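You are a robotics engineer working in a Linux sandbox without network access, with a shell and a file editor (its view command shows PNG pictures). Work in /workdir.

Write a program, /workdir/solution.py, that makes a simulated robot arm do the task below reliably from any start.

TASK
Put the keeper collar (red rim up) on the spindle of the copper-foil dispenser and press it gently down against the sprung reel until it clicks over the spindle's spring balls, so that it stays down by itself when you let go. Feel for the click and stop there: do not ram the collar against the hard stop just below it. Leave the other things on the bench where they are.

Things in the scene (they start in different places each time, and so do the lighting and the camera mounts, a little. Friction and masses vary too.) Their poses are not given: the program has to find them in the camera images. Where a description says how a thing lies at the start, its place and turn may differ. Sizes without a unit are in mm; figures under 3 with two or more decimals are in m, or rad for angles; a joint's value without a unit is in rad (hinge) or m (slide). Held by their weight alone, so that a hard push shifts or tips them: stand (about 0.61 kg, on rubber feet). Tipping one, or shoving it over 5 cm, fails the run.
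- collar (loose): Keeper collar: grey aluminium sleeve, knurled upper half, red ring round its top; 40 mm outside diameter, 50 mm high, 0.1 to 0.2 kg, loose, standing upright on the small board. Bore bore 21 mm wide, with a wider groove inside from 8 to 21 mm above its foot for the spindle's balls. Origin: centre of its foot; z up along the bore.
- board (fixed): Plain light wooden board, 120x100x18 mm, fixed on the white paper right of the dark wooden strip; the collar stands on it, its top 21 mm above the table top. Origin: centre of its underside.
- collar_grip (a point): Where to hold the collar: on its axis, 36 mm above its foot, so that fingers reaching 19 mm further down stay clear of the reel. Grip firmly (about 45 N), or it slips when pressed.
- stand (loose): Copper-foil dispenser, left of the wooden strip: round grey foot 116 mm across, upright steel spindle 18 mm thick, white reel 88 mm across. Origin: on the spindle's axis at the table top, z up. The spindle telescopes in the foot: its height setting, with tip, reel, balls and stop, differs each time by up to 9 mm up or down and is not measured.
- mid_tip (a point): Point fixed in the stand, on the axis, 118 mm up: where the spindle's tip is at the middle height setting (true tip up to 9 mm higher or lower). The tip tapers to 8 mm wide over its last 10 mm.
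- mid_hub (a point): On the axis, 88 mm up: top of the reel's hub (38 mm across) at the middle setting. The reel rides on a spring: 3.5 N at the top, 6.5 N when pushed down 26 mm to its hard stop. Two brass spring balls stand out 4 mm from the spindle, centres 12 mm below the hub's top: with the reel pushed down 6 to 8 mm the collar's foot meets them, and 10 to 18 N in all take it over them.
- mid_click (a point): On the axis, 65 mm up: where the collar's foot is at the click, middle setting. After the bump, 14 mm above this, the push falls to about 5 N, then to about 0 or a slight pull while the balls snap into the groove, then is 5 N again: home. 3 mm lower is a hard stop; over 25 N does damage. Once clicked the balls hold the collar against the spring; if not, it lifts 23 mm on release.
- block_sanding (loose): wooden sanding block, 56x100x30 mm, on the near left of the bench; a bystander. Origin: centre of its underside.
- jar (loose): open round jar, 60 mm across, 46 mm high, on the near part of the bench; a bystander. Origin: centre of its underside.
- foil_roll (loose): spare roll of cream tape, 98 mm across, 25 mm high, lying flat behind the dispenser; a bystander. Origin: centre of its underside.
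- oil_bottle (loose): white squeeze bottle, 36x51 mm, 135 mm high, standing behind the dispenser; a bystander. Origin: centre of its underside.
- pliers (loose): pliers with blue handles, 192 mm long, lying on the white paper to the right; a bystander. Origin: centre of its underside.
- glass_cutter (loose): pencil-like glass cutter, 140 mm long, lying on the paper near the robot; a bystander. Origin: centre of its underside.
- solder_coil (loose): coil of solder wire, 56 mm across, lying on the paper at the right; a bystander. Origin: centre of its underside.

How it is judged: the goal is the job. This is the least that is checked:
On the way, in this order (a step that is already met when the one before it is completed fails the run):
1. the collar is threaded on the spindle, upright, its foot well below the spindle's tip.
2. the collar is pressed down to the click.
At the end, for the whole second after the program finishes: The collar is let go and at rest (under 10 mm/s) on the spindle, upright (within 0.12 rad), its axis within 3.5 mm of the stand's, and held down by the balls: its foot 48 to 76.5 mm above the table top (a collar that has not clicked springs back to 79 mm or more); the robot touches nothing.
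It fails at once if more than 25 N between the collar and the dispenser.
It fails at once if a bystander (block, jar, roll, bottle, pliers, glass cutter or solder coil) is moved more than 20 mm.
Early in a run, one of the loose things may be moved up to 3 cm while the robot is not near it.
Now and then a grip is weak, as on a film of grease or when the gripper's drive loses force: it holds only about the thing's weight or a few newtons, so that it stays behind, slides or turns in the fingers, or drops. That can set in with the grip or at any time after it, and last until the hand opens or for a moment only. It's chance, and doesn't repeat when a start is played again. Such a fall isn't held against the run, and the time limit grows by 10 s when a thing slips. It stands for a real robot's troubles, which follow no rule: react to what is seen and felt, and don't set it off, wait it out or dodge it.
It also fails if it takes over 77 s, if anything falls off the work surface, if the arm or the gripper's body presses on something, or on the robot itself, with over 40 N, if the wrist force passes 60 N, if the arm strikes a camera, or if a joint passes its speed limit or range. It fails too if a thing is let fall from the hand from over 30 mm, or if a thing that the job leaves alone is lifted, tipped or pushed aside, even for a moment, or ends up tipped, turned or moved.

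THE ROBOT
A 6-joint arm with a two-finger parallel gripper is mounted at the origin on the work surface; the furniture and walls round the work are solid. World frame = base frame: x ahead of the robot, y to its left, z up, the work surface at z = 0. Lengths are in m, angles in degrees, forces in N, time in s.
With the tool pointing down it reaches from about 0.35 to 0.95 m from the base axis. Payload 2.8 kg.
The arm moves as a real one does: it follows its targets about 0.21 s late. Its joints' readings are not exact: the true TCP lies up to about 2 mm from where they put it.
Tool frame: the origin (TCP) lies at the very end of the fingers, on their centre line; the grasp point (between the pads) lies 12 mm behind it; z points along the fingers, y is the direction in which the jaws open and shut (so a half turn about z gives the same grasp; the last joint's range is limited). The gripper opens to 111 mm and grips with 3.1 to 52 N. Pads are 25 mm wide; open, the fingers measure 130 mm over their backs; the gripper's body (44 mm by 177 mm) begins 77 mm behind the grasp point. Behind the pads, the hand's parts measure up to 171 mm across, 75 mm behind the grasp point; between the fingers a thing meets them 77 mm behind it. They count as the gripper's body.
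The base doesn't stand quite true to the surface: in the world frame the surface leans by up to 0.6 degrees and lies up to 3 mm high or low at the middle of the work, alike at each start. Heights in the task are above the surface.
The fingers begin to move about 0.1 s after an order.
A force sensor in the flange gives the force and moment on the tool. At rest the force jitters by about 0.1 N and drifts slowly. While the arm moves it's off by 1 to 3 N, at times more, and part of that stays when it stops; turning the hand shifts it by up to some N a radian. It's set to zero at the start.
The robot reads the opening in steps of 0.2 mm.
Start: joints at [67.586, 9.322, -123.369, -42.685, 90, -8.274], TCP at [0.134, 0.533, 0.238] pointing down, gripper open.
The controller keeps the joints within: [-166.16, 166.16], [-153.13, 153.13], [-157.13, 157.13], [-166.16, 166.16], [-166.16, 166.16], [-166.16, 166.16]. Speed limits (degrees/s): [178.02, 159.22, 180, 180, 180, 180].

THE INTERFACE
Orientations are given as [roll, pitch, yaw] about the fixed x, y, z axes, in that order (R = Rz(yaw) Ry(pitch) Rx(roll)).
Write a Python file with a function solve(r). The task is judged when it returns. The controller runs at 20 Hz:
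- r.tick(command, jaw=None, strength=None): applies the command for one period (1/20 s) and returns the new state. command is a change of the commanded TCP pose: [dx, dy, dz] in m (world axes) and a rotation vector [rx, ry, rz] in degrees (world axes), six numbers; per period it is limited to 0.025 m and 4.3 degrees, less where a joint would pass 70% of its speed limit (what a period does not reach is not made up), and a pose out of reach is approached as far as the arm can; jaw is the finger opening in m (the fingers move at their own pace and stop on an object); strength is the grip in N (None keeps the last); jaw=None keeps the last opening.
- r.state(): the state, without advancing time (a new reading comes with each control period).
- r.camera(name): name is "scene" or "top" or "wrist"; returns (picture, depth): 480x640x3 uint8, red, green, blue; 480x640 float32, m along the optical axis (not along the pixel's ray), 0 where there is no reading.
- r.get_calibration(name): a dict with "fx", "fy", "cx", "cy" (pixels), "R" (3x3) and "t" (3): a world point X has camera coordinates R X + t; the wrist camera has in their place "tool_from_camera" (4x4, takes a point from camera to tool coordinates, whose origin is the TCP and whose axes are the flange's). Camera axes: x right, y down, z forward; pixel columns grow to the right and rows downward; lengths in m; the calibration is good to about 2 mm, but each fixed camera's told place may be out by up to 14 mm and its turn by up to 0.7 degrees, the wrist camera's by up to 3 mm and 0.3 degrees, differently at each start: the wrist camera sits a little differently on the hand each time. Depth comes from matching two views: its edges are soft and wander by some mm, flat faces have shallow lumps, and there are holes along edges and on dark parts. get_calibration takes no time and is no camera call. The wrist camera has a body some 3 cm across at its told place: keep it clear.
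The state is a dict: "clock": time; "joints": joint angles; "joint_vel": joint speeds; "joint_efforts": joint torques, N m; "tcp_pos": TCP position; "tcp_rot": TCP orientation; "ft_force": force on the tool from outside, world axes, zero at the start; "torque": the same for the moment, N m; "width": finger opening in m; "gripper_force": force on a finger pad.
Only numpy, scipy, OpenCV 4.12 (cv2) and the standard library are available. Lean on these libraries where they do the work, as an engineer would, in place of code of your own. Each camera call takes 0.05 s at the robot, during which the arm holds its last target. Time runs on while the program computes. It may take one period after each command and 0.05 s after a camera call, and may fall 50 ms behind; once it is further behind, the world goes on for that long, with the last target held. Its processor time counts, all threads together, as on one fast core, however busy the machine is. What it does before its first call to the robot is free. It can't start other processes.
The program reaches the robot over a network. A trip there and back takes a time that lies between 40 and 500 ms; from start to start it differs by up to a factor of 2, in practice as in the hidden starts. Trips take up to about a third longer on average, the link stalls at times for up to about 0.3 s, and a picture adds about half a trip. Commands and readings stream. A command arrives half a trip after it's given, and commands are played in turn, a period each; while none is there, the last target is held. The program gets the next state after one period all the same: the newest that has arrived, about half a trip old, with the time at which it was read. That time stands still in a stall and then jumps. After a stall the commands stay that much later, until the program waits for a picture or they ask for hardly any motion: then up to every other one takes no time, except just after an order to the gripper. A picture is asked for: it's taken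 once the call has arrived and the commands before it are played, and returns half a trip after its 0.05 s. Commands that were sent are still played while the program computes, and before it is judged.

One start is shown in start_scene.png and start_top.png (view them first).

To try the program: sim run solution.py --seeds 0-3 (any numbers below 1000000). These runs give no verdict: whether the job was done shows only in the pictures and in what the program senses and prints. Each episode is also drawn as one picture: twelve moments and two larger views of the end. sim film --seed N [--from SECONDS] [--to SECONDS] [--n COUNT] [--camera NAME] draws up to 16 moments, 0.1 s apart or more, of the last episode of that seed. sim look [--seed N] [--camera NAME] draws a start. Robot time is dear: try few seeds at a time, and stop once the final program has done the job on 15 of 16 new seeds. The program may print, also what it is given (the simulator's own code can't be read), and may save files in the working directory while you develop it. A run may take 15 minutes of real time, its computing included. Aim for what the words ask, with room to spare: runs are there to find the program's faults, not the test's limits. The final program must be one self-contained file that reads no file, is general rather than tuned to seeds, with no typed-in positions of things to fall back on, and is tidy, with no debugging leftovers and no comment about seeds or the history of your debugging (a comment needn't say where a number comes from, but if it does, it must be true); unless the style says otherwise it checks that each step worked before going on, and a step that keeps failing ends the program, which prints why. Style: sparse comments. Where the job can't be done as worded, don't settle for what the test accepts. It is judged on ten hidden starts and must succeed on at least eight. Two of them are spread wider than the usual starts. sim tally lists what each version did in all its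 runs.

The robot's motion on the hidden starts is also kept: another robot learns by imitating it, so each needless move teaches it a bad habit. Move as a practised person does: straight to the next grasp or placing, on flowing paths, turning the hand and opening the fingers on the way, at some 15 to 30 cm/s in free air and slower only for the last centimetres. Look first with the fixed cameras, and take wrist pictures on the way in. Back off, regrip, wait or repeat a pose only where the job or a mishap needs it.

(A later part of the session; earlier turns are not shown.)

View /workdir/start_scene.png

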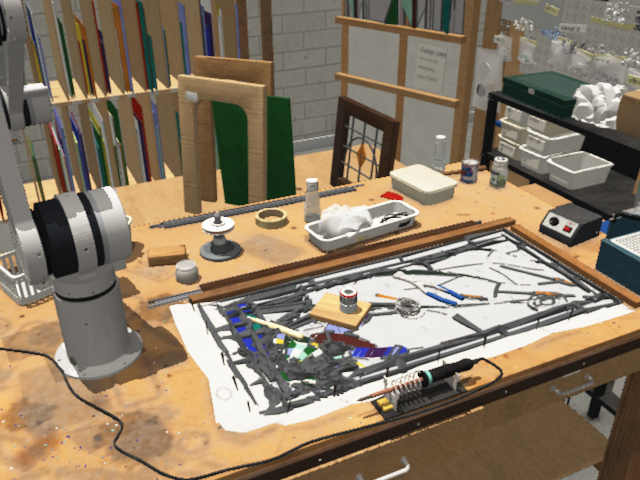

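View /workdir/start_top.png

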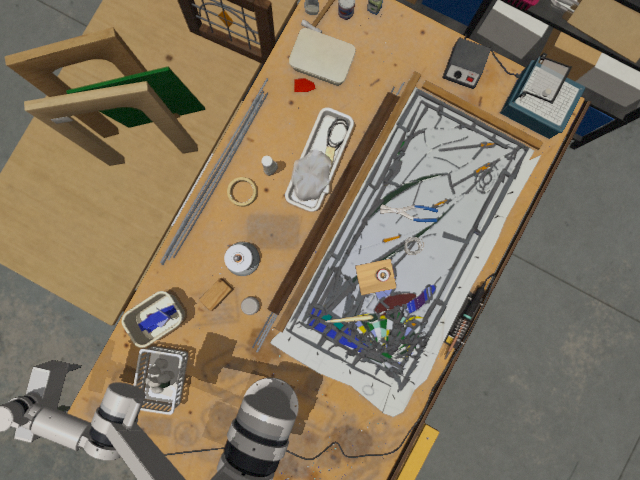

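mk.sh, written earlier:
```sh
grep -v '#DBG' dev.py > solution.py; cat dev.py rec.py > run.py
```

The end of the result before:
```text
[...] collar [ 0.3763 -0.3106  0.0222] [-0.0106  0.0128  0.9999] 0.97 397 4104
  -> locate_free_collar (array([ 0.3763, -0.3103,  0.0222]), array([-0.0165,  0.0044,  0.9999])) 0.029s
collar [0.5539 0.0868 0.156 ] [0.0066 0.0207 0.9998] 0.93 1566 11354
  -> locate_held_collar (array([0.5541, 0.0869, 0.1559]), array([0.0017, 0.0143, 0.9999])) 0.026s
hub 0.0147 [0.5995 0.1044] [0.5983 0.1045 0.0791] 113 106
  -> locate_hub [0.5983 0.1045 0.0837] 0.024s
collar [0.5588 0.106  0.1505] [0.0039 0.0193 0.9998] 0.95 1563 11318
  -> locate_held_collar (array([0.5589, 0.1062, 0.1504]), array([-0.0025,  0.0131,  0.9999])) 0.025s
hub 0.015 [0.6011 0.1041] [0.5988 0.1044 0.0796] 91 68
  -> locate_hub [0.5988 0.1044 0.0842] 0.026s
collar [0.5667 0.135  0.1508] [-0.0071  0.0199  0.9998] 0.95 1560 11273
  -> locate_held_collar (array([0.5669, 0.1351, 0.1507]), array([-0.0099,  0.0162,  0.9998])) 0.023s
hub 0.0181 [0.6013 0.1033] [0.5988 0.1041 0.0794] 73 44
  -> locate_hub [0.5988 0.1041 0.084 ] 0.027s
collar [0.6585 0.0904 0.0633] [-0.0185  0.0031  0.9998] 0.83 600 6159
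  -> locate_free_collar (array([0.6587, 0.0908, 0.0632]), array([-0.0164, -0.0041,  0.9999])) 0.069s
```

```bash
cd /workdir; sim run run.py --seeds 0-3 > o.txt; grep -v '^    P ' o.txt; awk '/^seed 1:/{exit} /^    P /' o.txt
```

```text
seed 0: ran (16.42 s, 0.15 s of it while the program computed)
  peaks (forces smoothed over 0.04 s; joint_speed as a share of its limit): {'wrist_N': 13.55, 'joint_speed': 0.32}
  printed:
    collar [ 0.4141 -0.2799  0.0232] [-0.0056  0.0073  1.    ] 0.97 555 4694
    grasp 4.7583 [ 0.4139 -0.2794  0.0471] [68.3852  0.    ]
    collar [ 0.5276 -0.012   0.1646] [0.0033 0.0118 0.9999] 0.95 1453 11151
    hub 0.0156 [0.5401 0.0151] [0.5377 0.0141 0.0895] 101 99
    held 8.5583 [-0.0008 -0.0001  0.0262] [-0.0022  0.0084  1.    ] [0.5369 0.014  0.1203]
    outcome click 13.45 depth 22.9 peak 14.3 at 8.3 dip -0.4 level 6.6
    collar [0.5379 0.014  0.0713] [-0.0027  0.0022  1.    ] 0.79 484 5488
    final [ 0.0002  0.0002 -0.0229] [-0.0046  0.0053  1.    ]
    The collar is on the spindle and stays down.
    tag 16840
seed 1: ran (17.52 s, 0.16 s of it while the program computed)
  peaks (forces smoothed over 0.04 s; joint_speed as a share of its limit): {'wrist_N': 14.4, 'joint_speed': 0.33}
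  printed:
    collar [ 0.3761 -0.3106  0.0226] [-0.0058  0.0143  0.9999] 0.96 492 4645
    grasp 5.075 [ 0.3757 -0.31    0.0466] [64.7406  0.    ]
    collar [0.5432 0.0853 0.1658] [-0.0104  0.0228  0.9997] 0.95 1538 11249
    hub 0.0146 [0.5988 0.1057] [0.5982 0.1052 0.0791] 120 115
    held 9.3917 [0.0016 0.     0.0253] [-0.017   0.0191  0.9997] [0.5998 0.1053 0.109 ]
    outcome click 14.5417 depth 23.5 peak 16.8 at 8.2 dip 0.7 level 7.3
    collar [0.5989 0.1046 0.0609] [-0.0058  0.0136  0.9999] 0.79 435 5488
    final [ 0.001  -0.0003 -0.0228] [-0.018   0.0043  0.9998]
    The collar is on the spindle and stays down.
    tag 16699
seed 2: ran (17.93 s, 0.18 s of it while the program computed)
  peaks (forces smoothed over 0.04 s; joint_speed as a share of its limit): {'wrist_N': 13.45, 'joint_speed': 0.23}
  printed:
    collar [ 0.4017 -0.4495  0.0233] [-0.0009  0.0153  0.9999] 0.95 522 4798
    grasp 5.4083 [ 0.4016 -0.449   0.0472] [65.1428  0.    ]
    collar [0.6348 0.0391 0.1627] [0.0016 0.0145 0.9999] 0.95 1405 10703
    hub 0.015 [0.6611 0.0913] [0.6577 0.0913 0.0819] 120 119
    held 9.9917 [-0.0005 -0.      0.0283] [-0.0038  0.0087  1.    ] [0.6572 0.0913 0.1148]
    outcome click 15.15 depth 23.5 peak 14.7 at 9.0 dip -0.9 level 6.8
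    collar [0.6572 0.0914 0.0632] [-0.0085  0.006   0.9999] 0.82 432 5189
    final [-0.0004  0.0005 -0.0234] [-0.0084  0.0002  1.    ]
    The collar is on the spindle and stays down.
    tag 16357
seed 3: ran (16.88 s, 0.19 s of it while the program computed)
  peaks (forces smoothed over 0.04 s; joint_speed as a share of its limit): {'wrist_N': 12.64, 'joint_speed': 0.41}
  printed:
    collar [ 0.3539 -0.2731  0.023 ] [-0.0032  0.0072  1.    ] 0.98 563 4589
    grasp 5.0583 [ 0.3539 -0.2728  0.0469] [75.9638  0.    ]
    collar [0.424  0.0065 0.1651] [-0.0013  0.0188  0.9998] 0.95 1504 11253
    hub 0.015 [0.458 0.065] [0.459  0.0622 0.0816] 120 120
    held 8.8417 [0.0001 0.     0.0253] [-0.0028  0.0142  0.9999] [0.4591 0.0623 0.1115]
    outcome click 13.9333 depth 22.7 peak 14.3 at 8.4 dip -1.4 level 6.8
    collar [0.4593 0.0616 0.0635] [-0.0057  0.0029  1.    ] 0.82 471 5395
    final [ 0.0004 -0.0005 -0.0228] [-0.0082  0.0017  1.    ]
    The collar is on the spindle and stays down.
    tag 18560
seed 0 drawn, picture: /workdir/pics/film_13_0.png
seed 1 drawn, picture: /workdir/pics/film_13_1.png
seed 2 drawn, picture: /workdir/pics/film_13_2.png
seed 3 drawn, picture: /workdir/pics/film_13_3.png
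4 run
    P 9.15 cmd -36.0 meas -57.8 [-1.  -2.8] [0.3 0.3 0.2] 48
    P 9.20 cmd -34.2 meas -53.7 [ 0.9 -1.4] [ 0.  -0.3 -0.4] 48
    P 9.26 cmd -32.5 meas -49.1 [ 2.6 -0.6] [0.2 0.2 0.3] 48
    P 9.31 cmd -30.8 meas -44.8 [ 2.5 -0.3] [ 0.  -0.4 -0.5] 48
    P 9.35 cmd -29.0 meas -41.6 [ 1.8 -0.1] [ 0.5  0.2 -0.5] 48
    P 9.40 cmd -27.2 meas -38.6 [1.2 0. ] [-0.7  0.   0. ] 48
    P 9.45 cmd -25.5 meas -36.6 [1.  0.1] [-0.3  0.1  0. ] 48
    P 9.56 cmd -23.7 meas -33.4 [1.  0.1] [0.2 0.  0. ] 48
    P 9.59 cmd -22.0 meas -32.4 [1.  0.1] [ 0.2 -0.2  0.5] 48
    P 9.64 cmd -20.2 meas -30.7 [0.9 0.2] [ 0.4 -0.7  0.4] 48
    P 9.71 cmd -18.5 meas -28.3 [0.6 0.2] [-0.4 -0.2 -0.4] 48
    P 9.75 cmd -16.7 meas -27.0 [0.5 0.3] [-0.3 -0.4 -0.1] 48
    P 9.81 cmd -15.0 meas -25.4 [0.4 0.3] [-0.2 -0.2  0.1] 48
    P 9.84 cmd -13.2 meas -24.7 [0.4 0.3] [0.  0.1 0.6] 48
    P 9.89 cmd -11.5 meas -23.5 [0.4 0.3] [-0.7 -0.1  0.3] 48
    P 9.95 cmd -9.7 meas -21.8 [0.4 0.3] [-0.2  0.3  0.4] 48
    P 10.00 cmd -8.0 meas -20.1 [0.3 0.4] [-0.2  0.3 -0.1] 48
    P 10.06 cmd -6.2 meas -18.0 [0.2 0.4] [0.2 1.2 0.2] 48
    P 10.10 cmd -4.7 meas -16.4 [0.1 0.4] [0.2 0.5 0.4] 48
    P 10.16 cmd -3.3 meas -14.2 [-0.   0.4] [-0.   1.1 -0.2] 48
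    P 10.21 cmd -2.1 meas -12.4 [-0.1  0.4] [-0.5  0.6 -0.3] 48
    P 10.26 cmd -1.0 meas -10.6 [-0.1  0.4] [-0.7  0.3 -0.4] 48
    P 10.29 cmd 0.0 meas -9.4 [-0.2  0.4] [ 0.  -0.3  0.1] 48
    P 10.34 cmd 0.9 meas -7.7 [-0.2  0.4] [-0.1 -0.  -0.2] 48
    P 10.40 cmd 1.7 meas -5.9 [-0.2  0.4] [-0.4  0.7  0.1] 48
    P 10.44 cmd 2.4 meas -4.7 [-0.3  0.4] [-0.3  1.   0.1] 48
    P 10.49 cmd 3.0 meas -3.3 [-0.3  0.4] [-0.   0.1 -0.2] 48
    P 10.56 cmd 3.5 meas -1.8 [-0.3  0.4] [-0.2  0.5  0.2] 48
    P 10.60 cmd 4.1 meas -1.0 [-0.2  0.4] [0.3 0.3 0.3] 48
    P 10.66 cmd 4.6 meas -0.3 [0.1 0.4] [-0.4 -0.1  3.9] 48
    P 10.71 cmd 5.2 meas 0.3 [0.3 0.4] [-0.9  0.2  4.1] 48
    P 10.75 cmd 5.7 meas 0.9 [0.3 0.4] [-1.3  0.3  4.2] 48
    P 10.80 cmd 6.3 meas 1.5 [0.3 0.4] [-1.2  0.   4. ] 48
    P 10.86 cmd 6.8 meas 2.2 [0.3 0.4] [-0.8  0.1  4.3] 48
    P 10.90 cmd 7.4 meas 2.8 [0.2 0.4] [-0.3  0.3  4.3] 48
    P 10.94 cmd 7.9 meas 3.3 [0.2 0.4] [-0.3 -0.   4. ] 48
    P 11.01 cmd 8.5 meas 4.0 [0.2 0.4] [-0.  0.  4.] 48
    P 11.05 cmd 9.0 meas 4.5 [0.2 0.4] [0.4 0.1 4.1] 48
    P 11.09 cmd 9.6 meas 5.0 [0.2 0.4] [ 0.2 -0.3  4.1] 48
    P 11.15 cmd 10.1 meas 5.7 [0.2 0.3] [-0.  -0.2  3.8] 48
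    P 11.20 cmd 10.7 meas 6.3 [0.2 0.4] [ 0.2 -0.1  3.9] 48
    P 11.25 cmd 11.2 meas 6.8 [0.2 0.3] [ 0.4 -0.4  4.6] 48
    P 11.31 cmd 11.8 meas 7.4 [0.3 0.3] [-1.1 -0.4  7.1] 48
    P 11.36 cmd 12.3 meas 7.8 [0.4 0.3] [-1.9  0.1 10.2] 48
    P 11.41 cmd 12.9 meas 8.0 [0.7 0.3] [-3.1  0.1 13.7] 48
    P 11.46 cmd 13.4 meas 8.3 [0.9 0.3] [-2.8  0.  14.3] 48
    P 11.51 cmd 14.0 meas 8.7 [1.1 0.2] [-2.8 -0.  14.1] 48
    P 11.55 cmd 14.5 meas 9.1 [1.1 0.2] [-2.5  0.2 13.7] 48
    P 11.59 cmd 15.1 meas 9.6 [1.1 0.2] [-1.7 -0.1 12.7] 48
    P 11.66 cmd 15.6 meas 10.4 [1.  0.2] [-0.5 -1.  11. ] 48
    P 11.71 cmd 16.2 meas 11.1 [0.9 0.2] [-0.1 -1.2  9.3] 48
    P 11.76 cmd 16.7 meas 11.8 [0.7 0.2] [ 0.6 -1.5  7.6] 48
    P 11.80 cmd 17.3 meas 12.4 [0.5 0.2] [ 1.1 -1.1  6.9] 48
    P 11.86 cmd 17.8 meas 13.1 [0.5 0.2] [ 1.1 -1.5  6.7] 48
    P 11.90 cmd 18.4 meas 13.6 [0.5 0.2] [ 1.7 -1.7  6.4] 48
    P 11.95 cmd 18.9 meas 14.2 [0.5 0.2] [ 1.9 -1.7  6.3] 48
    P 12.01 cmd 19.5 meas 14.8 [0.5 0.2] [ 1.4 -2.1  6.1] 48
    P 12.05 cmd 19.9 meas 15.2 [0.5 0.2] [ 1.1 -1.7  6.2] 48
    P 12.10 cmd 20.2 meas 15.8 [0.5 0.2] [ 1.2 -1.9  6.5] 48
    P 12.16 cmd 20.4 meas 16.4 [0.5 0.2] [ 1.2 -1.5  6.6] 48
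    P 12.19 cmd 20.6 meas 16.8 [0.5 0.2] [ 1.2 -1.9  6.6] 48
    P 12.25 cmd 20.7 meas 17.4 [0.5 0.2] [ 1.2 -1.4  6.8] 48
    P 12.31 cmd 20.9 meas 18.0 [0.5 0.2] [ 1.  -1.7  6.5] 48
    P 12.34 cmd 21.0 meas 18.3 [0.5 0.2] [ 1.3 -1.5  6.1] 48
    P 12.40 cmd 21.2 meas 18.9 [0.3 0.2] [ 1.1 -1.5  5.2] 48
    P 12.46 cmd 21.3 meas 19.4 [0.2 0.2] [ 1.6 -1.4  4.8] 48
    P 12.51 cmd 21.5 meas 19.7 [0.1 0.2] [ 2.4 -1.2  4.1] 48
    P 12.56 cmd 21.6 meas 19.9 [-0.   0.2] [ 2.6 -1.4  3.5] 48
    P 12.60 cmd 21.8 meas 20.1 [-0.1  0.2] [ 3.2 -1.4  3.4] 48
    P 12.66 cmd 21.9 meas 20.3 [-0.1  0.2] [ 3.3 -1.4  2.9] 48
    P 12.70 cmd 22.1 meas 20.5 [-0.2  0.3] [ 3.2 -1.5  2.1] 48
    P 12.76 cmd 22.2 meas 20.7 [-0.2  0.3] [ 3.1 -1.4  2.1] 48
    P 12.79 cmd 22.4 meas 20.9 [-0.3  0.3] [ 3.2 -1.   1.7] 48
    P 12.85 cmd 22.5 meas 21.1 [-0.3  0.3] [ 3.2 -1.3  1. ] 48
    P 12.90 cmd 22.7 meas 21.3 [-0.3  0.3] [ 3.4 -1.1  0.7] 48
    P 12.95 cmd 22.8 meas 21.5 [-0.3  0.3] [ 3.3 -1.4  0.3] 48
    P 13.01 cmd 23.0 meas 21.7 [-0.3  0.3] [ 3.7 -1.6  0. ] 48
    P 13.05 cmd 23.1 meas 21.8 [-0.3  0.3] [ 3.4 -1.4 -0.4] 48
    P 13.11 cmd 23.3 meas 22.0 [-0.3  0.3] [ 3.5 -0.9 -0.2] 48
    P 13.14 cmd 23.4 meas 22.1 [-0.3  0.3] [ 3.3 -1.1  0.1] 48
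    P 13.20 cmd 23.6 meas 22.3 [-0.3  0.3] [ 2.9 -0.7  0.5] 48
    P 13.26 cmd 23.7 meas 22.5 [-0.3  0.3] [ 2.8 -0.7  0.3] 48
    P 13.29 cmd 23.9 meas 22.5 [-0.3  0.3] [ 2.5 -0.6  0.4] 48
    P 13.35 cmd 24.0 meas 22.7 [-0.2  0.3] [ 2.5 -0.5  1.1] 48
    P 13.41 cmd 24.2 meas 22.8 [-0.1  0.3] [ 2.2 -0.4  1.4] 48
    P 13.45 cmd 24.3 meas 22.9 [-0.1  0.3] [1.3 0.1 2.6] 48
```

```bash
cd /workdir; cat > tr.py <<'E'
import pickle,sys,numpy as np
np.set_printoptions(precision=1,suppress=True,linewidth=170)
d=pickle.load(open(f'data/run_{sys.argv[1]}.pkl','rb'));a,b=float(sys.argv[2]),float(sys.argv[3]);st=int(sys.argv[4]) if len(sys.argv)>4 else 1
print([(k,p[0],p[2]['clock']) for k,p in enumerate(d['pics'])])
for i,(c,j,s) in enumerate(d['log']):
    if a<=s['clock']<=b and (i%st==0 or j is not None): print(i,'%.2f'%s['clock'],'v%3.0f'%(np.linalg.norm(c[:3])*2e4),j,s['tcp_pos']*1e3,s['ft_force'],round(s['width']*1e3,1),round(s['gripper_force'],1),s['joints'].round(0))
E
python3 tr.py 16357 4.5 10.5 2; python3 tr.py 16357 15 17
```

View /workdir/pics/film_13_3.png

```text
[(0, 'top', 0.2167), (1, 'scene', 0.3667), (2, 'wrist', 5.4083), (3, 'wrist', 9.9917), (4, 'wrist', 16.5417)]
82 4.59 v164 None [ 434.6 -374.4  167.8] [ 0.  -0.5  0.2] 66.0 0.0 [ -49.   21. -124.  -55.   90. -114.]
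84 4.68 v121 None [ 427.6 -394.2  160.8] [-0.6 -1.3  1.5] 66.0 0.0 [ -50.   22. -123.  -55.   90. -116.]
86 4.73 v 76 None [ 424.  -403.6  156.8] [ 1.1 -1.   1.6] 66.0 0.0 [ -51.   23. -123.  -56.   90. -117.]
88 4.73 v 17 None [ 424.  -403.6  156.8] [ 1.1 -1.   1.6] 66.0 0.0 [ -51.   23. -123.  -56.   90. -117.]
90 4.98 v  0 None [ 413.2 -433.9  136.1] [-0.5 -1.2 -1.9] 66.0 0.0 [ -54.   27. -121.  -58.   90. -119.]
92 5.08 v  0 None [ 412.2 -437.3  132.1] [ 0.  -0.5 -0.8] 66.0 0.0 [ -54.   28. -121.  -59.   90. -119.]
94 5.18 v  0 None [ 412.3 -439.7  129.9] [-0.1 -0.8 -0.2] 66.0 0.0 [ -54.   29. -121.  -59.   90. -120.]
96 5.47 v 35 None [ 411.9 -441.1  126.1] [-0.5 -0.4  0.5] 66.0 0.0 [ -54.   29. -121.  -60.   90. -120.]
98 5.56 v105 None [ 411.9 -441.3  126.2] [-0.7 -0.1  0.7] 66.0 0.0 [ -55.   29. -121.  -60.   90. -120.]
100 5.67 v160 None [ 411.7 -442.4  125.8] [-0.1 -0.4  0.2] 66.0 0.0 [ -55.   29. -121.  -60.   90. -120.]
102 5.76 v153 None [ 410.7 -445.5  123.4] [ 0.4 -0.8  1.2] 66.0 0.0 [ -55.   30. -121.  -61.   90. -120.]
104 5.86 v127 None [ 408.9 -449.7  115.5] [-0.5 -2.1  1.1] 66.0 0.0 [ -55.   31. -121.  -62.   90. -120.]
106 5.97 v100 None [ 406.  -451.2  100. ] [-1.2 -0.   0.4] 66.0 0.0 [ -56.   33. -121.  -65.   90. -121.]
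108 6.07 v 73 None [ 404.4 -451.5   85. ] [-1.3 -0.6  1. ] 66.0 0.0 [ -56.   35. -121.  -67.   90. -121.]
110 6.16 v 45 None [ 403.7 -451.4   73. ] [-0.  -0.2  0.2] 66.0 0.0 [ -56.   37. -121.  -68.   90. -121.]
112 6.25 v  6 None [ 403.1 -450.8   63.2] [-0.1 -1.6  0.1] 66.0 0.0 [ -56.   38. -121.  -70.   90. -121.]
113 6.31 v  0 0.0 [ 402.6 -450.1   58.2] [-0.1 -0.5 -0.4] 66.0 0.0 [ -56.   39. -121.  -71.   90. -121.]
114 6.37 v  0 None [ 402.3 -449.7   54.5] [-0.3  0.2 -0.1] 66.0 0.0 [ -56.   40. -121.  -71.   90. -121.]
116 6.46 v  0 None [ 402.1 -449.3   50.6] [-0.6 -0.4  0.2] 65.5 0.0 [ -56.   40. -122.  -72.   90. -121.]
118 6.57 v  0 None [ 402.  -449.1   49. ] [-0.5 -0.6 -0. ] 55.6 0.0 [ -56.   40. -122.  -72.   90. -121.]
120 6.67 v  0 None [ 402.1 -449.3   49. ] [-0.8 -0.9  0.1] 43.7 0.0 [ -56.   40. -122.  -72.   90. -121.]
122 6.77 v 35 None [ 402.1 -449.3   49. ] [-0.9 -0.1  1.7] 39.8 48.0 [ -56.   40. -122.  -72.   90. -121.]
124 6.87 v105 None [ 402.1 -449.3   49. ] [-1.4  0.7  5.9] 39.8 48.0 [ -56.   40. -122.  -72.   90. -121.]
126 6.97 v175 None [ 402.1 -449.3   49. ] [ 0.8 -0.3  1.1] 39.6 35.9 [ -56.   40. -122.  -72.   90. -121.]
128 7.06 v245 None [ 401.4 -448.3   49.3] [ 0.  -0.8 -1.8] 40.0 11.7 [ -56.   40. -122.  -72.   90. -121.]
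130 7.16 v280 None [ 400.2 -446.5   56.7] [ 0.3 -0.6 -2.2] 39.6 48.0 [ -56.   39. -122.  -70.   90. -121.]
132 7.27 v280 None [ 400.4 -446.9   76.5] [-0.1 -1.9 -0.8] 39.6 48.0 [ -56.   36. -122.  -67.   90. -121.]
134 7.37 v280 None [ 402.1 -443.3   99.7] [-1.6 -1.2 -1.7] 39.6 48.0 [ -55.   32. -122.  -64.   90. -120.]
136 7.47 v280 None [ 408.6 -432.1  122.9] [-0.1 -1.9 -1.3] 39.6 48.0 [ -54.   29. -122.  -61.   90. -119.]
138 7.56 v280 None [ 417.1 -416.1  140.3] [ 0.5 -1.4 -0.5] 39.6 48.0 [ -53.   26. -123.  -59.   90. -117.]
140 7.65 v280 None [ 426.7 -396.7  152.9] [-0.6 -2.  -1. ] 39.6 48.0 [ -51.   24. -124.  -57.   90. -115.]
142 7.77 v280 None [ 439.9 -369.5  164. ] [-2.1 -0.5 -2. ] 39.6 48.0 [ -48.   21. -124.  -56.   90. -113.]
144 7.86 v280 None [ 450.7 -347.3  170.3] [-2.2 -1.9 -1.2] 39.6 48.0 [ -46.   20. -125.  -55.   90. -110.]
146 7.95 v280 None [ 461.6 -324.7  175.3] [-1.7 -1.6 -1.6] 39.6 48.0 [ -43.   19. -125.  -54.   90. -108.]
148 8.07 v280 None [ 475.8 -295.7  180.2] [-1.5 -0.3  0. ] 39.6 48.0 [ -40.   18. -126.  -54.   90. -105.]
150 8.16 v280 None [ 486.9 -272.8  183.2] [-0.3 -1.7 -0.8] 39.6 48.0 [ -37.   17. -126.  -53.   90. -102.]
152 8.27 v280 None [ 499.9 -245.5  185.7] [-1. -1. -2.] 39.6 48.0 [ -34.   17. -126.  -53.   90.  -99.]
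154 8.37 v280 None [ 510.5 -219.4  186. ] [-0.7 -1.1 -1.2] 39.6 48.0 [ -31.   16. -126.  -52.   90.  -96.]
156 8.47 v280 None [ 520.3 -193.1  185.5] [ 0.9 -2.3 -2.1] 39.6 48.0 [ -29.   16. -126.  -52.   90.  -93.]
158 8.56 v280 None [ 531.8 -170.4  188.2] [ 0.1 -1.  -2.8] 39.6 48.0 [ -26.   16. -125.  -52.   90.  -91.]
160 8.66 v280 None [ 544.7 -145.8  192. ] [ 0.5 -0.5 -2.1] 39.6 48.0 [ -23.   17. -125.  -51.   90.  -88.]
162 8.76 v280 None [ 557.  -120.8  193.2] [ 0.5 -0.7 -2.3] 39.6 48.0 [ -20.   17. -124.  -51.   90.  -85.]
164 8.87 v250 None [570.2 -93.7 193.2] [-0.6 -1.  -0.8] 39.6 48.0 [ -17.   18. -122.  -50.   90.  -82.]
166 8.96 v208 None [581.3 -70.8 193.1] [-1.6 -1.3 -2.1] 39.6 48.0 [ -15.   19. -121.  -50.   90.  -79.]
168 9.05 v166 None [592.3 -48.4 192.9] [-0.3 -1.6 -0.9] 39.6 48.0 [ -12.   20. -119.  -49.   90.  -77.]
170 9.16 v123 None [603.9 -24.2 192.4] [ 0.2 -1.8 -2.7] 39.6 48.0 [ -10.   21. -118.  -49.   90.  -75.]
172 9.27 v 78 None [613.6  -3.7 191.8] [ 0.1 -1.  -2.4] 39.6 48.0 [  -8.   22. -116.  -48.   90.  -73.]
174 9.37 v 20 None [621.5  12.3 191.5] [-0.2 -0.1 -1.3] 39.6 48.0 [  -6.   23. -115.  -47.   90.  -71.]
176 9.45 v  0 None [627.   23.3 191.2] [ 0.3 -0.5 -1.2] 39.6 48.0 [  -5.   23. -114.  -47.   90.  -70.]
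178 9.57 v  0 None [631.5  33.6 190.3] [ 0.4 -0.7 -1.6] 39.6 48.0 [  -4.   24. -113.  -47.   90.  -69.]
180 9.62 v  0 None [632.5  35.9 190.1] [-0.4 -0.7 -1.8] 39.6 48.0 [  -4.   24. -113.  -47.   90.  -69.]
182 9.77 v  0 None [633.9  38.5 190.7] [-0.1 -0.8 -1.6] 39.6 48.0 [  -4.   24. -112.  -47.   90.  -69.]
184 10.10 v 35 None [634.5  39.4 190.7] [-0.5 -0.8 -2. ] 39.6 48.0 [  -4.   24. -112.  -47.   90.  -69.]
186 10.20 v105 None [634.5  39.6 190.6] [-0.5 -1.2 -1.6] 39.6 48.0 [  -4.   24. -112.  -47.   90.  -69.]
188 10.30 v150 None [635.2  40.8 190.8] [-0.2 -1.7 -2.1] 39.6 48.0 [  -3.   24. -112.  -47.   90.  -69.]
190 10.40 v150 None [637.5  45.4 190.7] [-1.2 -1.5 -1.6] 39.6 48.0 [  -3.   25. -112.  -46.   90.  -68.]
192 10.49 v134 None [641.2  53.4 189.9] [-1.2 -1.6 -1.6] 39.6 48.0 [  -2.   25. -111.  -46.   90.  -67.]
[(0, 'top', 0.2167), (1, 'scene', 0.3667), (2, 'wrist', 5.4083), (3, 'wrist', 9.9917), (4, 'wrist', 16.5417)]
283 15.05 v  3 None [656.7  91.6  91.5] [ 2.3 -0.3 -1.2] 39.6 48.0 [   1.   38. -111.  -59.   90.  -64.]
284 15.10 v  3 None [656.8  91.6  91.4] [ 1.2  0.  -0.3] 39.6 48.0 [   1.   38. -111.  -59.   90.  -64.]
285 15.15 v  3 None [656.8  91.6  91.3] [ 0.7 -0.2  0.5] 39.6 48.0 [   1.   38. -111.  -59.   90.  -64.]
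286 15.19 v  0 0.066 [656.8  91.6  91.2] [ 0.2 -0.3  0.9] 39.6 48.0 [   1.   38. -111.  -59.   90.  -64.]
287 15.24 v  0 None [656.8  91.6  91.1] [-0.3 -0.3  1.8] 39.6 48.0 [   1.   38. -111.  -59.   90.  -64.]
288 15.29 v  0 None [656.9  91.6  91. ] [-0.6 -0.4  2.7] 39.6 48.0 [   1.   38. -111.  -59.   90.  -64.]
289 15.35 v  0 None [656.8  91.6  90.8] [-1.1  0.1  0.2] 40.5 0.2 [   1.   38. -111.  -59.   90.  -64.]
290 15.40 v  0 None [656.8  91.6  90.5] [-0.3 -0.3  0.6] 44.7 0.0 [   1.   38. -111.  -59.   90.  -64.]
291 15.43 v 35 None [656.7  91.6  90.4] [ 0.  -0.4  0.7] 48.2 0.0 [   1.   38. -111.  -59.   90.  -64.]
292 15.49 v 70 None [656.7  91.6  90.2] [-0.2 -0.3  0.9] 54.9 0.0 [   1.   39. -111.  -59.   90.  -64.]
293 15.54 v105 None [656.6  91.6  90.1] [-0.3 -0.2  0.4] 61.0 0.0 [   1.   39. -111.  -59.   90.  -64.]
294 15.60 v140 None [656.6  91.6  90.1] [-0.5 -0.3  0.5] 64.5 0.0 [   1.   39. -111.  -59.   90.  -64.]
295 15.64 v175 None [656.6  91.6  90.1] [-0.3 -0.2  0.8] 65.4 0.0 [   1.   39. -111.  -59.   90.  -64.]
296 15.70 v200 None [656.7  91.6  90.3] [-0.1 -0.2  0.5] 65.9 0.0 [   1.   38. -111.  -59.   90.  -64.]
297 15.75 v197 None [655.8  91.6  91. ] [-0.5  0.1 -0.2] 65.9 0.0 [   1.   38. -111.  -59.   90.  -64.]
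298 15.80 v176 None [654.3  91.6  93.5] [ 0.   0.4 -0.4] 66.0 0.0 [   1.   38. -111.  -58.   90.  -64.]
299 15.84 v155 None [653.7  91.5  98. ] [-0.7 -0.4 -0.9] 66.0 0.0 [   1.   37. -110.  -57.   90.  -64.]
300 15.89 v134 None [654.3  91.6 106.4] [ 0.5 -0.3 -0.3] 66.0 0.0 [   1.   36. -110.  -56.   90.  -64.]
301 15.95 v112 None [655.4  91.6 118. ] [ 1.7 -0.9  0.2] 66.0 0.0 [   1.   35. -110.  -55.   90.  -64.]
302 16.00 v 90 None [656.2  91.6 128.1] [-0.5 -1.8 -0.3] 66.0 0.0 [   1.   34. -110.  -53.   90.  -64.]
303 16.05 v 67 None [656.7  91.6 137.5] [-0.2 -0.7  0.2] 66.0 0.0 [   1.   33. -110.  -52.   90.  -64.]
304 16.10 v 42 None [657.   91.6 146. ] [-0.9  0.4  0.1] 66.0 0.0 [   1.   32. -109.  -51.   90.  -64.]
305 16.14 v  2 None [657.1  91.6 152.2] [-1.3 -0.5 -0.1] 66.0 0.0 [   1.   31. -109.  -50.   90.  -64.]
306 16.20 v  0 None [657.2  91.6 159.6] [-0.  -1.2 -0.3] 66.0 0.0 [   1.   30. -109.  -49.   90.  -64.]
307 16.25 v  0 None [657.2  91.6 164.7] [-0.2 -0.9  0.1] 66.0 0.0 [   1.   30. -109.  -48.   90.  -64.]
308 16.30 v  0 None [657.3  91.6 168.7] [ 0.3 -0.2  0.5] 66.0 0.0 [   1.   29. -108.  -48.   90.  -64.]
309 16.34 v  0 None [657.4  91.6 171.2] [ 0.  -0.9  0.7] 66.0 0.0 [   1.   29. -108.  -47.   90.  -64.]
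310 16.39 v  0 None [657.5  91.6 173. ] [-0.2 -1.1 -0. ] 66.0 0.0 [   1.   29. -108.  -47.   90.  -64.]
```

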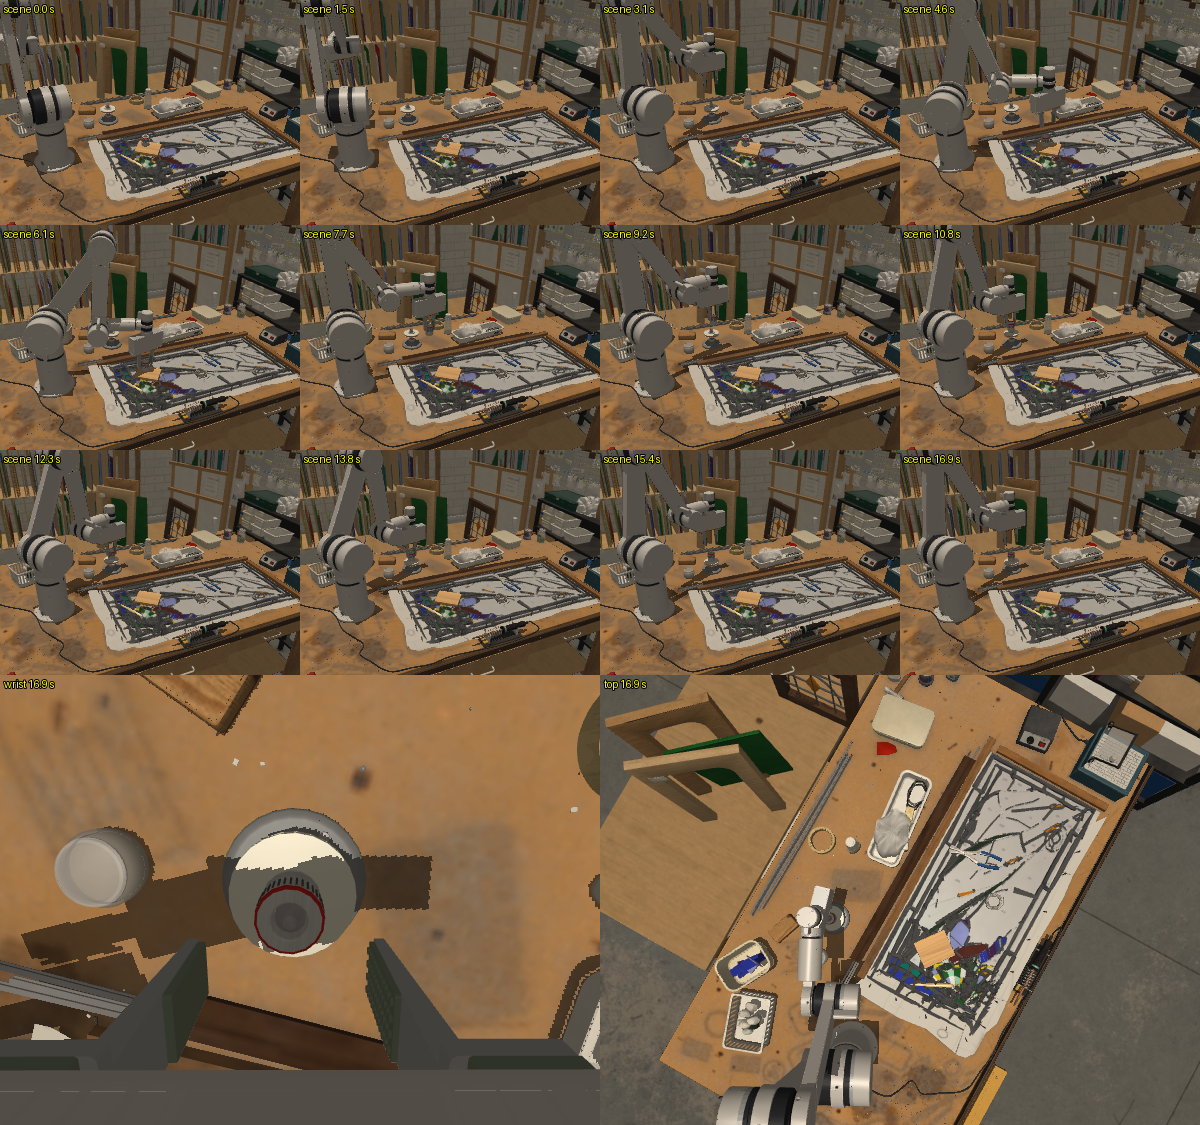

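```bash
cd /workdir; sed -i 's/(red > 45)/(red > 30)/' dev.py; cat >> rec.py <<'E'
        g=[(round(s['clock'],2),round(s['gripper_force'],1)) for c,j,s in q.log if s['width']<.0402 and s['gripper_force']<47]
        print('weak',len(g),g[:6])
E
sh mk.sh; sim run run.py --seeds 4-11 > o.txt; grep -v '^    P ' o.txt
```

```text
seed 4: ran (18.24 s, 0.21 s of it while the program computed)
  peaks (forces smoothed over 0.04 s; joint_speed as a share of its limit): {'wrist_N': 13.15, 'joint_speed': 0.23}
  printed:
    collar [ 0.4808 -0.4115  0.0227] [-0.0044  0.0095  0.9999] 0.95 443 4745
    grasp 5.3583 [ 0.4805 -0.4112  0.0467] [82.4054  0.    ]
    collar [0.5361 0.1264 0.1647] [-0.0019  0.0229  0.9997] 0.97 1338 11080
    hub 0.0148 [0.5677 0.1644] [0.5672 0.1628 0.0792] 120 114
    held 9.9667 [-0.0001 -0.      0.0264] [-0.0087  0.0133  0.9999] [0.5671 0.1628 0.1103]
    outcome click 15.2667 depth 24.0 peak 15.5 at 9.2 dip 0.1 level 7.1
    collar [0.5664 0.1627 0.0603] [-0.0064  0.0095  0.9999] 0.79 385 5200
    final [-0.0008  0.0001 -0.0236] [-0.0008  0.0078  1.    ]
    The collar is on the spindle and stays down.
    tag 16885
    weak 0 []
seed 5: ran (18.24 s, 0.23 s of it while the program computed)
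  peaks (forces smoothed over 0.04 s; joint_speed as a share of its limit): {'wrist_N': 14.13, 'joint_speed': 0.21}
  printed:
    collar [ 0.5079 -0.4501  0.0241] [-0.0047  0.0133  0.9999] 0.97 477 4703
    grasp 5.6083 [ 0.5075 -0.4496  0.048 ] [80.5947  0.    ]
    collar [ 0.5768 -0.0159  0.1643] [-0.0003  0.0161  0.9999] 0.96 1538 11008
    hub 0.0142 [0.5559 0.0483] [0.5546 0.0485 0.0812] 120 117
    held 9.8167 [-0.0006 -0.0005  0.0263] [-0.002   0.0081  1.    ] [0.554  0.048  0.1121]
    outcome click 15.175 depth 23.6 peak 15.8 at 9.4 dip -0.6 level 6.9
    collar [0.5549 0.0486 0.0628] [-0.003   0.0068  1.    ] 0.8 385 5409
    final [ 0.0003  0.0002 -0.0231] [-0.0095  0.0017  1.    ]
    The collar is on the spindle and stays down.
    tag 17312
    weak 0 []
seed 6: ran (17.4 s, 0.23 s of it while the program computed)
  peaks (forces smoothed over 0.04 s; joint_speed as a share of its limit): {'wrist_N': 13.33, 'joint_speed': 0.28}
  printed:
    collar [ 0.443  -0.2981  0.0252] [0.0009 0.0062 1.    ] 0.96 528 4800
    grasp 5.1417 [ 0.443  -0.2978  0.0491] [70.7802  0.    ]
    collar [ 0.5426 -0.0259  0.1644] [-0.01    0.023   0.9997] 0.96 1482 11009
    hub 0.0163 [0.5854 0.0249] [0.5852 0.0232 0.0759] 120 120
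    held 8.9667 [-0.0014 -0.0006  0.0264] [-0.0114  0.0127  0.9999] [0.5837 0.0226 0.1069]
    outcome click 14.175 depth 22.8 peak 14.3 at 8.4 dip -2.4 level 6.5
    collar [0.584  0.023  0.0572] [-0.0098  0.0138  0.9999] 0.8 455 5315
    final [-0.001   0.0001 -0.0234] [-0.0069  0.0068  1.    ]
    The collar is on the spindle and stays down.
    tag 21175
    weak 0 []
seed 7: ran (18.57 s, 0.19 s of it while the program computed)
  peaks (forces smoothed over 0.04 s; joint_speed as a share of its limit): {'wrist_N': 14.46, 'joint_speed': 0.24}
  printed:
    collar [ 0.4603 -0.4025  0.0239] [-0.0031  0.0116  0.9999] 0.96 566 4846
    grasp 5.4583 [ 0.4602 -0.4022  0.0478] [85.7858  0.    ]
    collar [0.5052 0.115  0.1648] [0.0029 0.0128 0.9999] 0.94 1476 11006
    hub 0.0155 [0.4914 0.1562] [0.491  0.1558 0.0766] 119 115
    held 10.175 [ 0.0013 -0.0008  0.026 ] [0.0021 0.0095 1.    ] [0.4923 0.155  0.1071]
    outcome click 15.4583 depth 22.4 peak 16.0 at 8.2 dip -0.8 level 7.1
    collar [0.4922 0.1556 0.0589] [-0.0093 -0.0023  1.    ] 0.82 452 5413
    final [ 0.0012  0.     -0.0223] [-0.0085 -0.0074  0.9999]
    The collar is on the spindle and stays down.
    tag 20280
    weak 0 []
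seed 8: ran (18.34 s, 0.2 s of it while the program computed)
  peaks (forces smoothed over 0.04 s; joint_speed as a share of its limit): {'wrist_N': 14.45, 'joint_speed': 0.25}
  printed:
    collar [ 0.4401 -0.3931  0.0238] [-0.0109  0.0047  0.9999] 0.97 534 4603
    grasp 5.4833 [ 0.4396 -0.3927  0.0477] [80.7539  0.    ]
    collar [0.5191 0.0633 0.1648] [-0.0102  0.02    0.9997] 0.97 1436 11026
    hub 0.017 [0.5383 0.1237] [0.5383 0.1223 0.0761] 120 120
    held 9.9417 [ 0.0007 -0.0004  0.026 ] [-0.013   0.0134  0.9998] [0.539  0.1219 0.1067]
    outcome click 15.3583 depth 22.9 peak 15.6 at 8.3 dip -0.6 level 6.9
    collar [0.5388 0.1225 0.0582] [-0.0014 -0.0024  1.    ] 0.8 463 5421
    final [ 0.0006  0.0005 -0.0226] [-0.011  -0.0046  0.9999]
    The collar is on the spindle and stays down.
    tag 18289
    weak 0 []
seed 9: ran (17.67 s, 0.2 s of it while the program computed)
  peaks (forces smoothed over 0.04 s; joint_speed as a share of its limit): {'wrist_N': 15.0, 'joint_speed': 0.24}
  printed:
    collar [ 0.5851 -0.3958  0.0243] [-0.0047  0.0031  1.    ] 0.98 292 4788
    grasp 5.1417 [ 0.5848 -0.3958  0.0483] [96.8924  0.    ]
    collar [0.536  0.1038 0.1644] [-0.0029  0.0149  0.9999] 0.95 1184 11097
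    hub 0.0171 [0.5296 0.159 ] [0.53   0.1577 0.0727] 120 118
    held 9.6667 [-0.0009 -0.0002  0.0258] [-0.0039  0.0069  1.    ] [0.5291 0.1575 0.1031]
    outcome click 14.8167 depth 22.8 peak 17.3 at 8.7 dip -0.8 level 7.1
    collar [0.53   0.1577 0.0541] [ 0.0008 -0.0017  1.    ] 0.8 35 5487
    final [-0.      0.     -0.0232] [ 0.0008 -0.0018  1.    ]
    The collar is on the spindle and stays down.
    tag 16729
    weak 1 [(15.01, 24.1)]
seed 10: ran (18.12 s, 0.21 s of it while the program computed)
  peaks (forces smoothed over 0.04 s; joint_speed as a share of its limit): {'wrist_N': 12.45, 'joint_speed': 0.22}
  printed:
    collar [ 0.5015 -0.3855  0.0223] [0.0029 0.0032 1.    ] 0.97 488 4577
    grasp 5.3417 [ 0.5015 -0.3854  0.0462] [74.3704  0.    ]
    collar [0.6265 0.0719 0.1649] [0.0003 0.017  0.9999] 0.97 1433 11089
    hub 0.014 [0.6469 0.0887] [0.6463 0.0886 0.083 ] 99 94
    held 9.9083 [ 0.002  -0.0002  0.0261] [-0.0056  0.013   0.9999] [0.6482 0.0884 0.1136]
    outcome click 15.1167 depth 23.4 peak 14.5 at 9.3 dip -1.8 level 7.2
    collar [0.6462 0.0889 0.0644] [-0.006   0.0051  1.    ] 0.78 387 5508
    final [-0.0002  0.0003 -0.0232] [-0.0101  0.0052  0.9999]
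    The collar is on the spindle and stays down.
    tag 18290
    weak 0 []
seed 11: ran (18.89 s, 0.21 s of it while the program computed)
  peaks (forces smoothed over 0.04 s; joint_speed as a share of its limit): {'wrist_N': 13.62, 'joint_speed': 0.23}
  printed:
    collar [ 0.5302 -0.4059  0.0234] [-0.0136  0.01    0.9999] 0.97 513 4734
    grasp 5.4333 [ 0.5296 -0.4055  0.0473] [94.7437  0.    ]
    collar [0.457  0.1099 0.1648] [-0.0107  0.0185  0.9998] 0.95 1388 10992
    hub 0.0154 [0.4591 0.183 ] [0.4612 0.1854 0.0832] 120 120
    held 10.2083 [-0.0012 -0.0003  0.0261] [-0.0153  0.011   0.9998] [0.46   0.1851 0.1139]
    outcome click 15.8583 depth 23.4 peak 15.2 at 8.9 dip 0.8 level 6.9
    collar [0.462  0.1857 0.0652] [-0.0179  0.0111  0.9998] 0.79 448 5387
    final [ 0.001   0.0006 -0.0226] [-0.0171  0.0012  0.9999]
    The collar is on the spindle and stays down.
    tag 18775
    weak 0 []
seed 4 drawn, picture: /workdir/pics/film_21_4.png
seed 5 drawn, picture: /workdir/pics/film_21_5.png
seed 6 drawn, picture: /workdir/pics/film_21_6.png
seed 7 drawn, picture: /workdir/pics/film_21_7.png
seed 8 drawn, picture: /workdir/pics/film_21_8.png
seed 9 drawn, picture: /workdir/pics/film_21_9.png
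seed 10 drawn, picture: /workdir/pics/film_21_10.png
seed 11 drawn, picture: /workdir/pics/film_21_11.png
8 run
```

```bash
cd /workdir; cat > col.py <<'E'
import glob,off,dev,numpy as np,cv2,io,contextlib
rows=[]
def newred(p):
    r,g,b=cv2.split(p.astype(np.float32)); return (r>1.3*np.maximum(g,b)+8)&(g-b<0.25*(r-g))
for f in sorted(glob.glob('data/run_[0-9]*.pkl')):
    tag=f[9:-4];L=[];out=[]
    for k in (2,3,4):
        a,v=off.get(tag,k)
        with contextlib.redirect_stdout(io.StringIO()): c=dev.locate_held_collar(v,a) if k==3 else dev.locate_free_collar(v,a,a.pos)
        ring=dev.circle(c[0]+c[1]*.049,c[1],.0195,60);col=v.sample(v.picture,ring).astype(float)
        u,w=v.project(c[0]+c[1]*.04).astype(int);sl=np.s_[w-75:w+75,u-75:u+75]
        out.append((np.median(col,0),int(v.red[sl].sum()),int(newred(v.picture)[sl].sum())))
        L+=[v.picture[sl][...,::-1],np.dstack([v.red[sl],v.red[sl],newred(v.picture)[sl]]).astype('u1')*255]
    print(tag,out);rows.append(np.hstack(L))
cv2.imwrite('a.png',np.hstack([np.vstack(rows[:6]),np.vstack(rows[6:12])]))
E
python3 col.py
```

View /workdir/a.png

```text
16357 [(array([150.5,  46.5,  33. ]), 1381, 1917), (array([106. ,  24.5,  21.5]), 1412, 1705), (array([145.5,  60. ,  53.5]), 432, 720)]
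16699 [(array([221.5, 105. ,  72. ]), 596, 806), (array([114.,  29.,  24.]), 1538, 1766), (array([154., 100.,  82.]), 435, 645)]
16729 [(array([120.5,  66. ,  48.5]), 292, 511), (array([81.5, 31.5, 25. ]), 1184, 1532), (array([110.,  72.,  63.]), 35, 525)]
16840 [(array([129. ,  39. ,  32.5]), 555, 806), (array([91.5, 28. , 23. ]), 1453, 1795), (array([148. ,  58. ,  52.5]), 484, 786)]
16885 [(array([122.5,  61. ,  42.5]), 443, 689), (array([116. ,  29.5,  26.5]), 1338, 1661), (array([127.5,  77.5,  69.5]), 385, 710)]
17312 [(array([179.5,  93. ,  62. ]), 477, 647), (array([123.5,  28.5,  23. ]), 1538, 1795), (array([212.5, 148. , 155. ]), 385, 664)]
18289 [(array([144.5,  58.5,  40.5]), 534, 675), (array([145.5,  27.5,  24. ]), 1436, 1652), (array([144.,  68.,  56.]), 463, 657)]
18290 [(array([149.5,  67. ,  45. ]), 488, 677), (array([104.,  30.,  23.]), 1433, 1725), (array([203.5, 139.5, 124. ]), 387, 670)]
18560 [(array([106.,  44.,  33.]), 563, 766), (array([80. , 24.5, 20.5]), 1504, 1812), (array([106. ,  56. ,  48.5]), 471, 744)]
18775 [(array([166. ,  54.5,  41. ]), 513, 732), (array([137. ,  35.5,  30.5]), 1388, 1704), (array([174.5,  71.5,  63. ]), 448, 758)]
20280 [(array([88.5, 38.5, 29.5]), 566, 753), (array([87. , 18. , 15.5]), 1476, 1741), (array([118. ,  82.5,  77. ]), 452, 741)]
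21175 [(array([140. ,  56.5,  41. ]), 528, 733), (array([103.,  24.,  20.]), 1482, 1773), (array([122. ,  68.5,  62. ]), 455, 731)]
```

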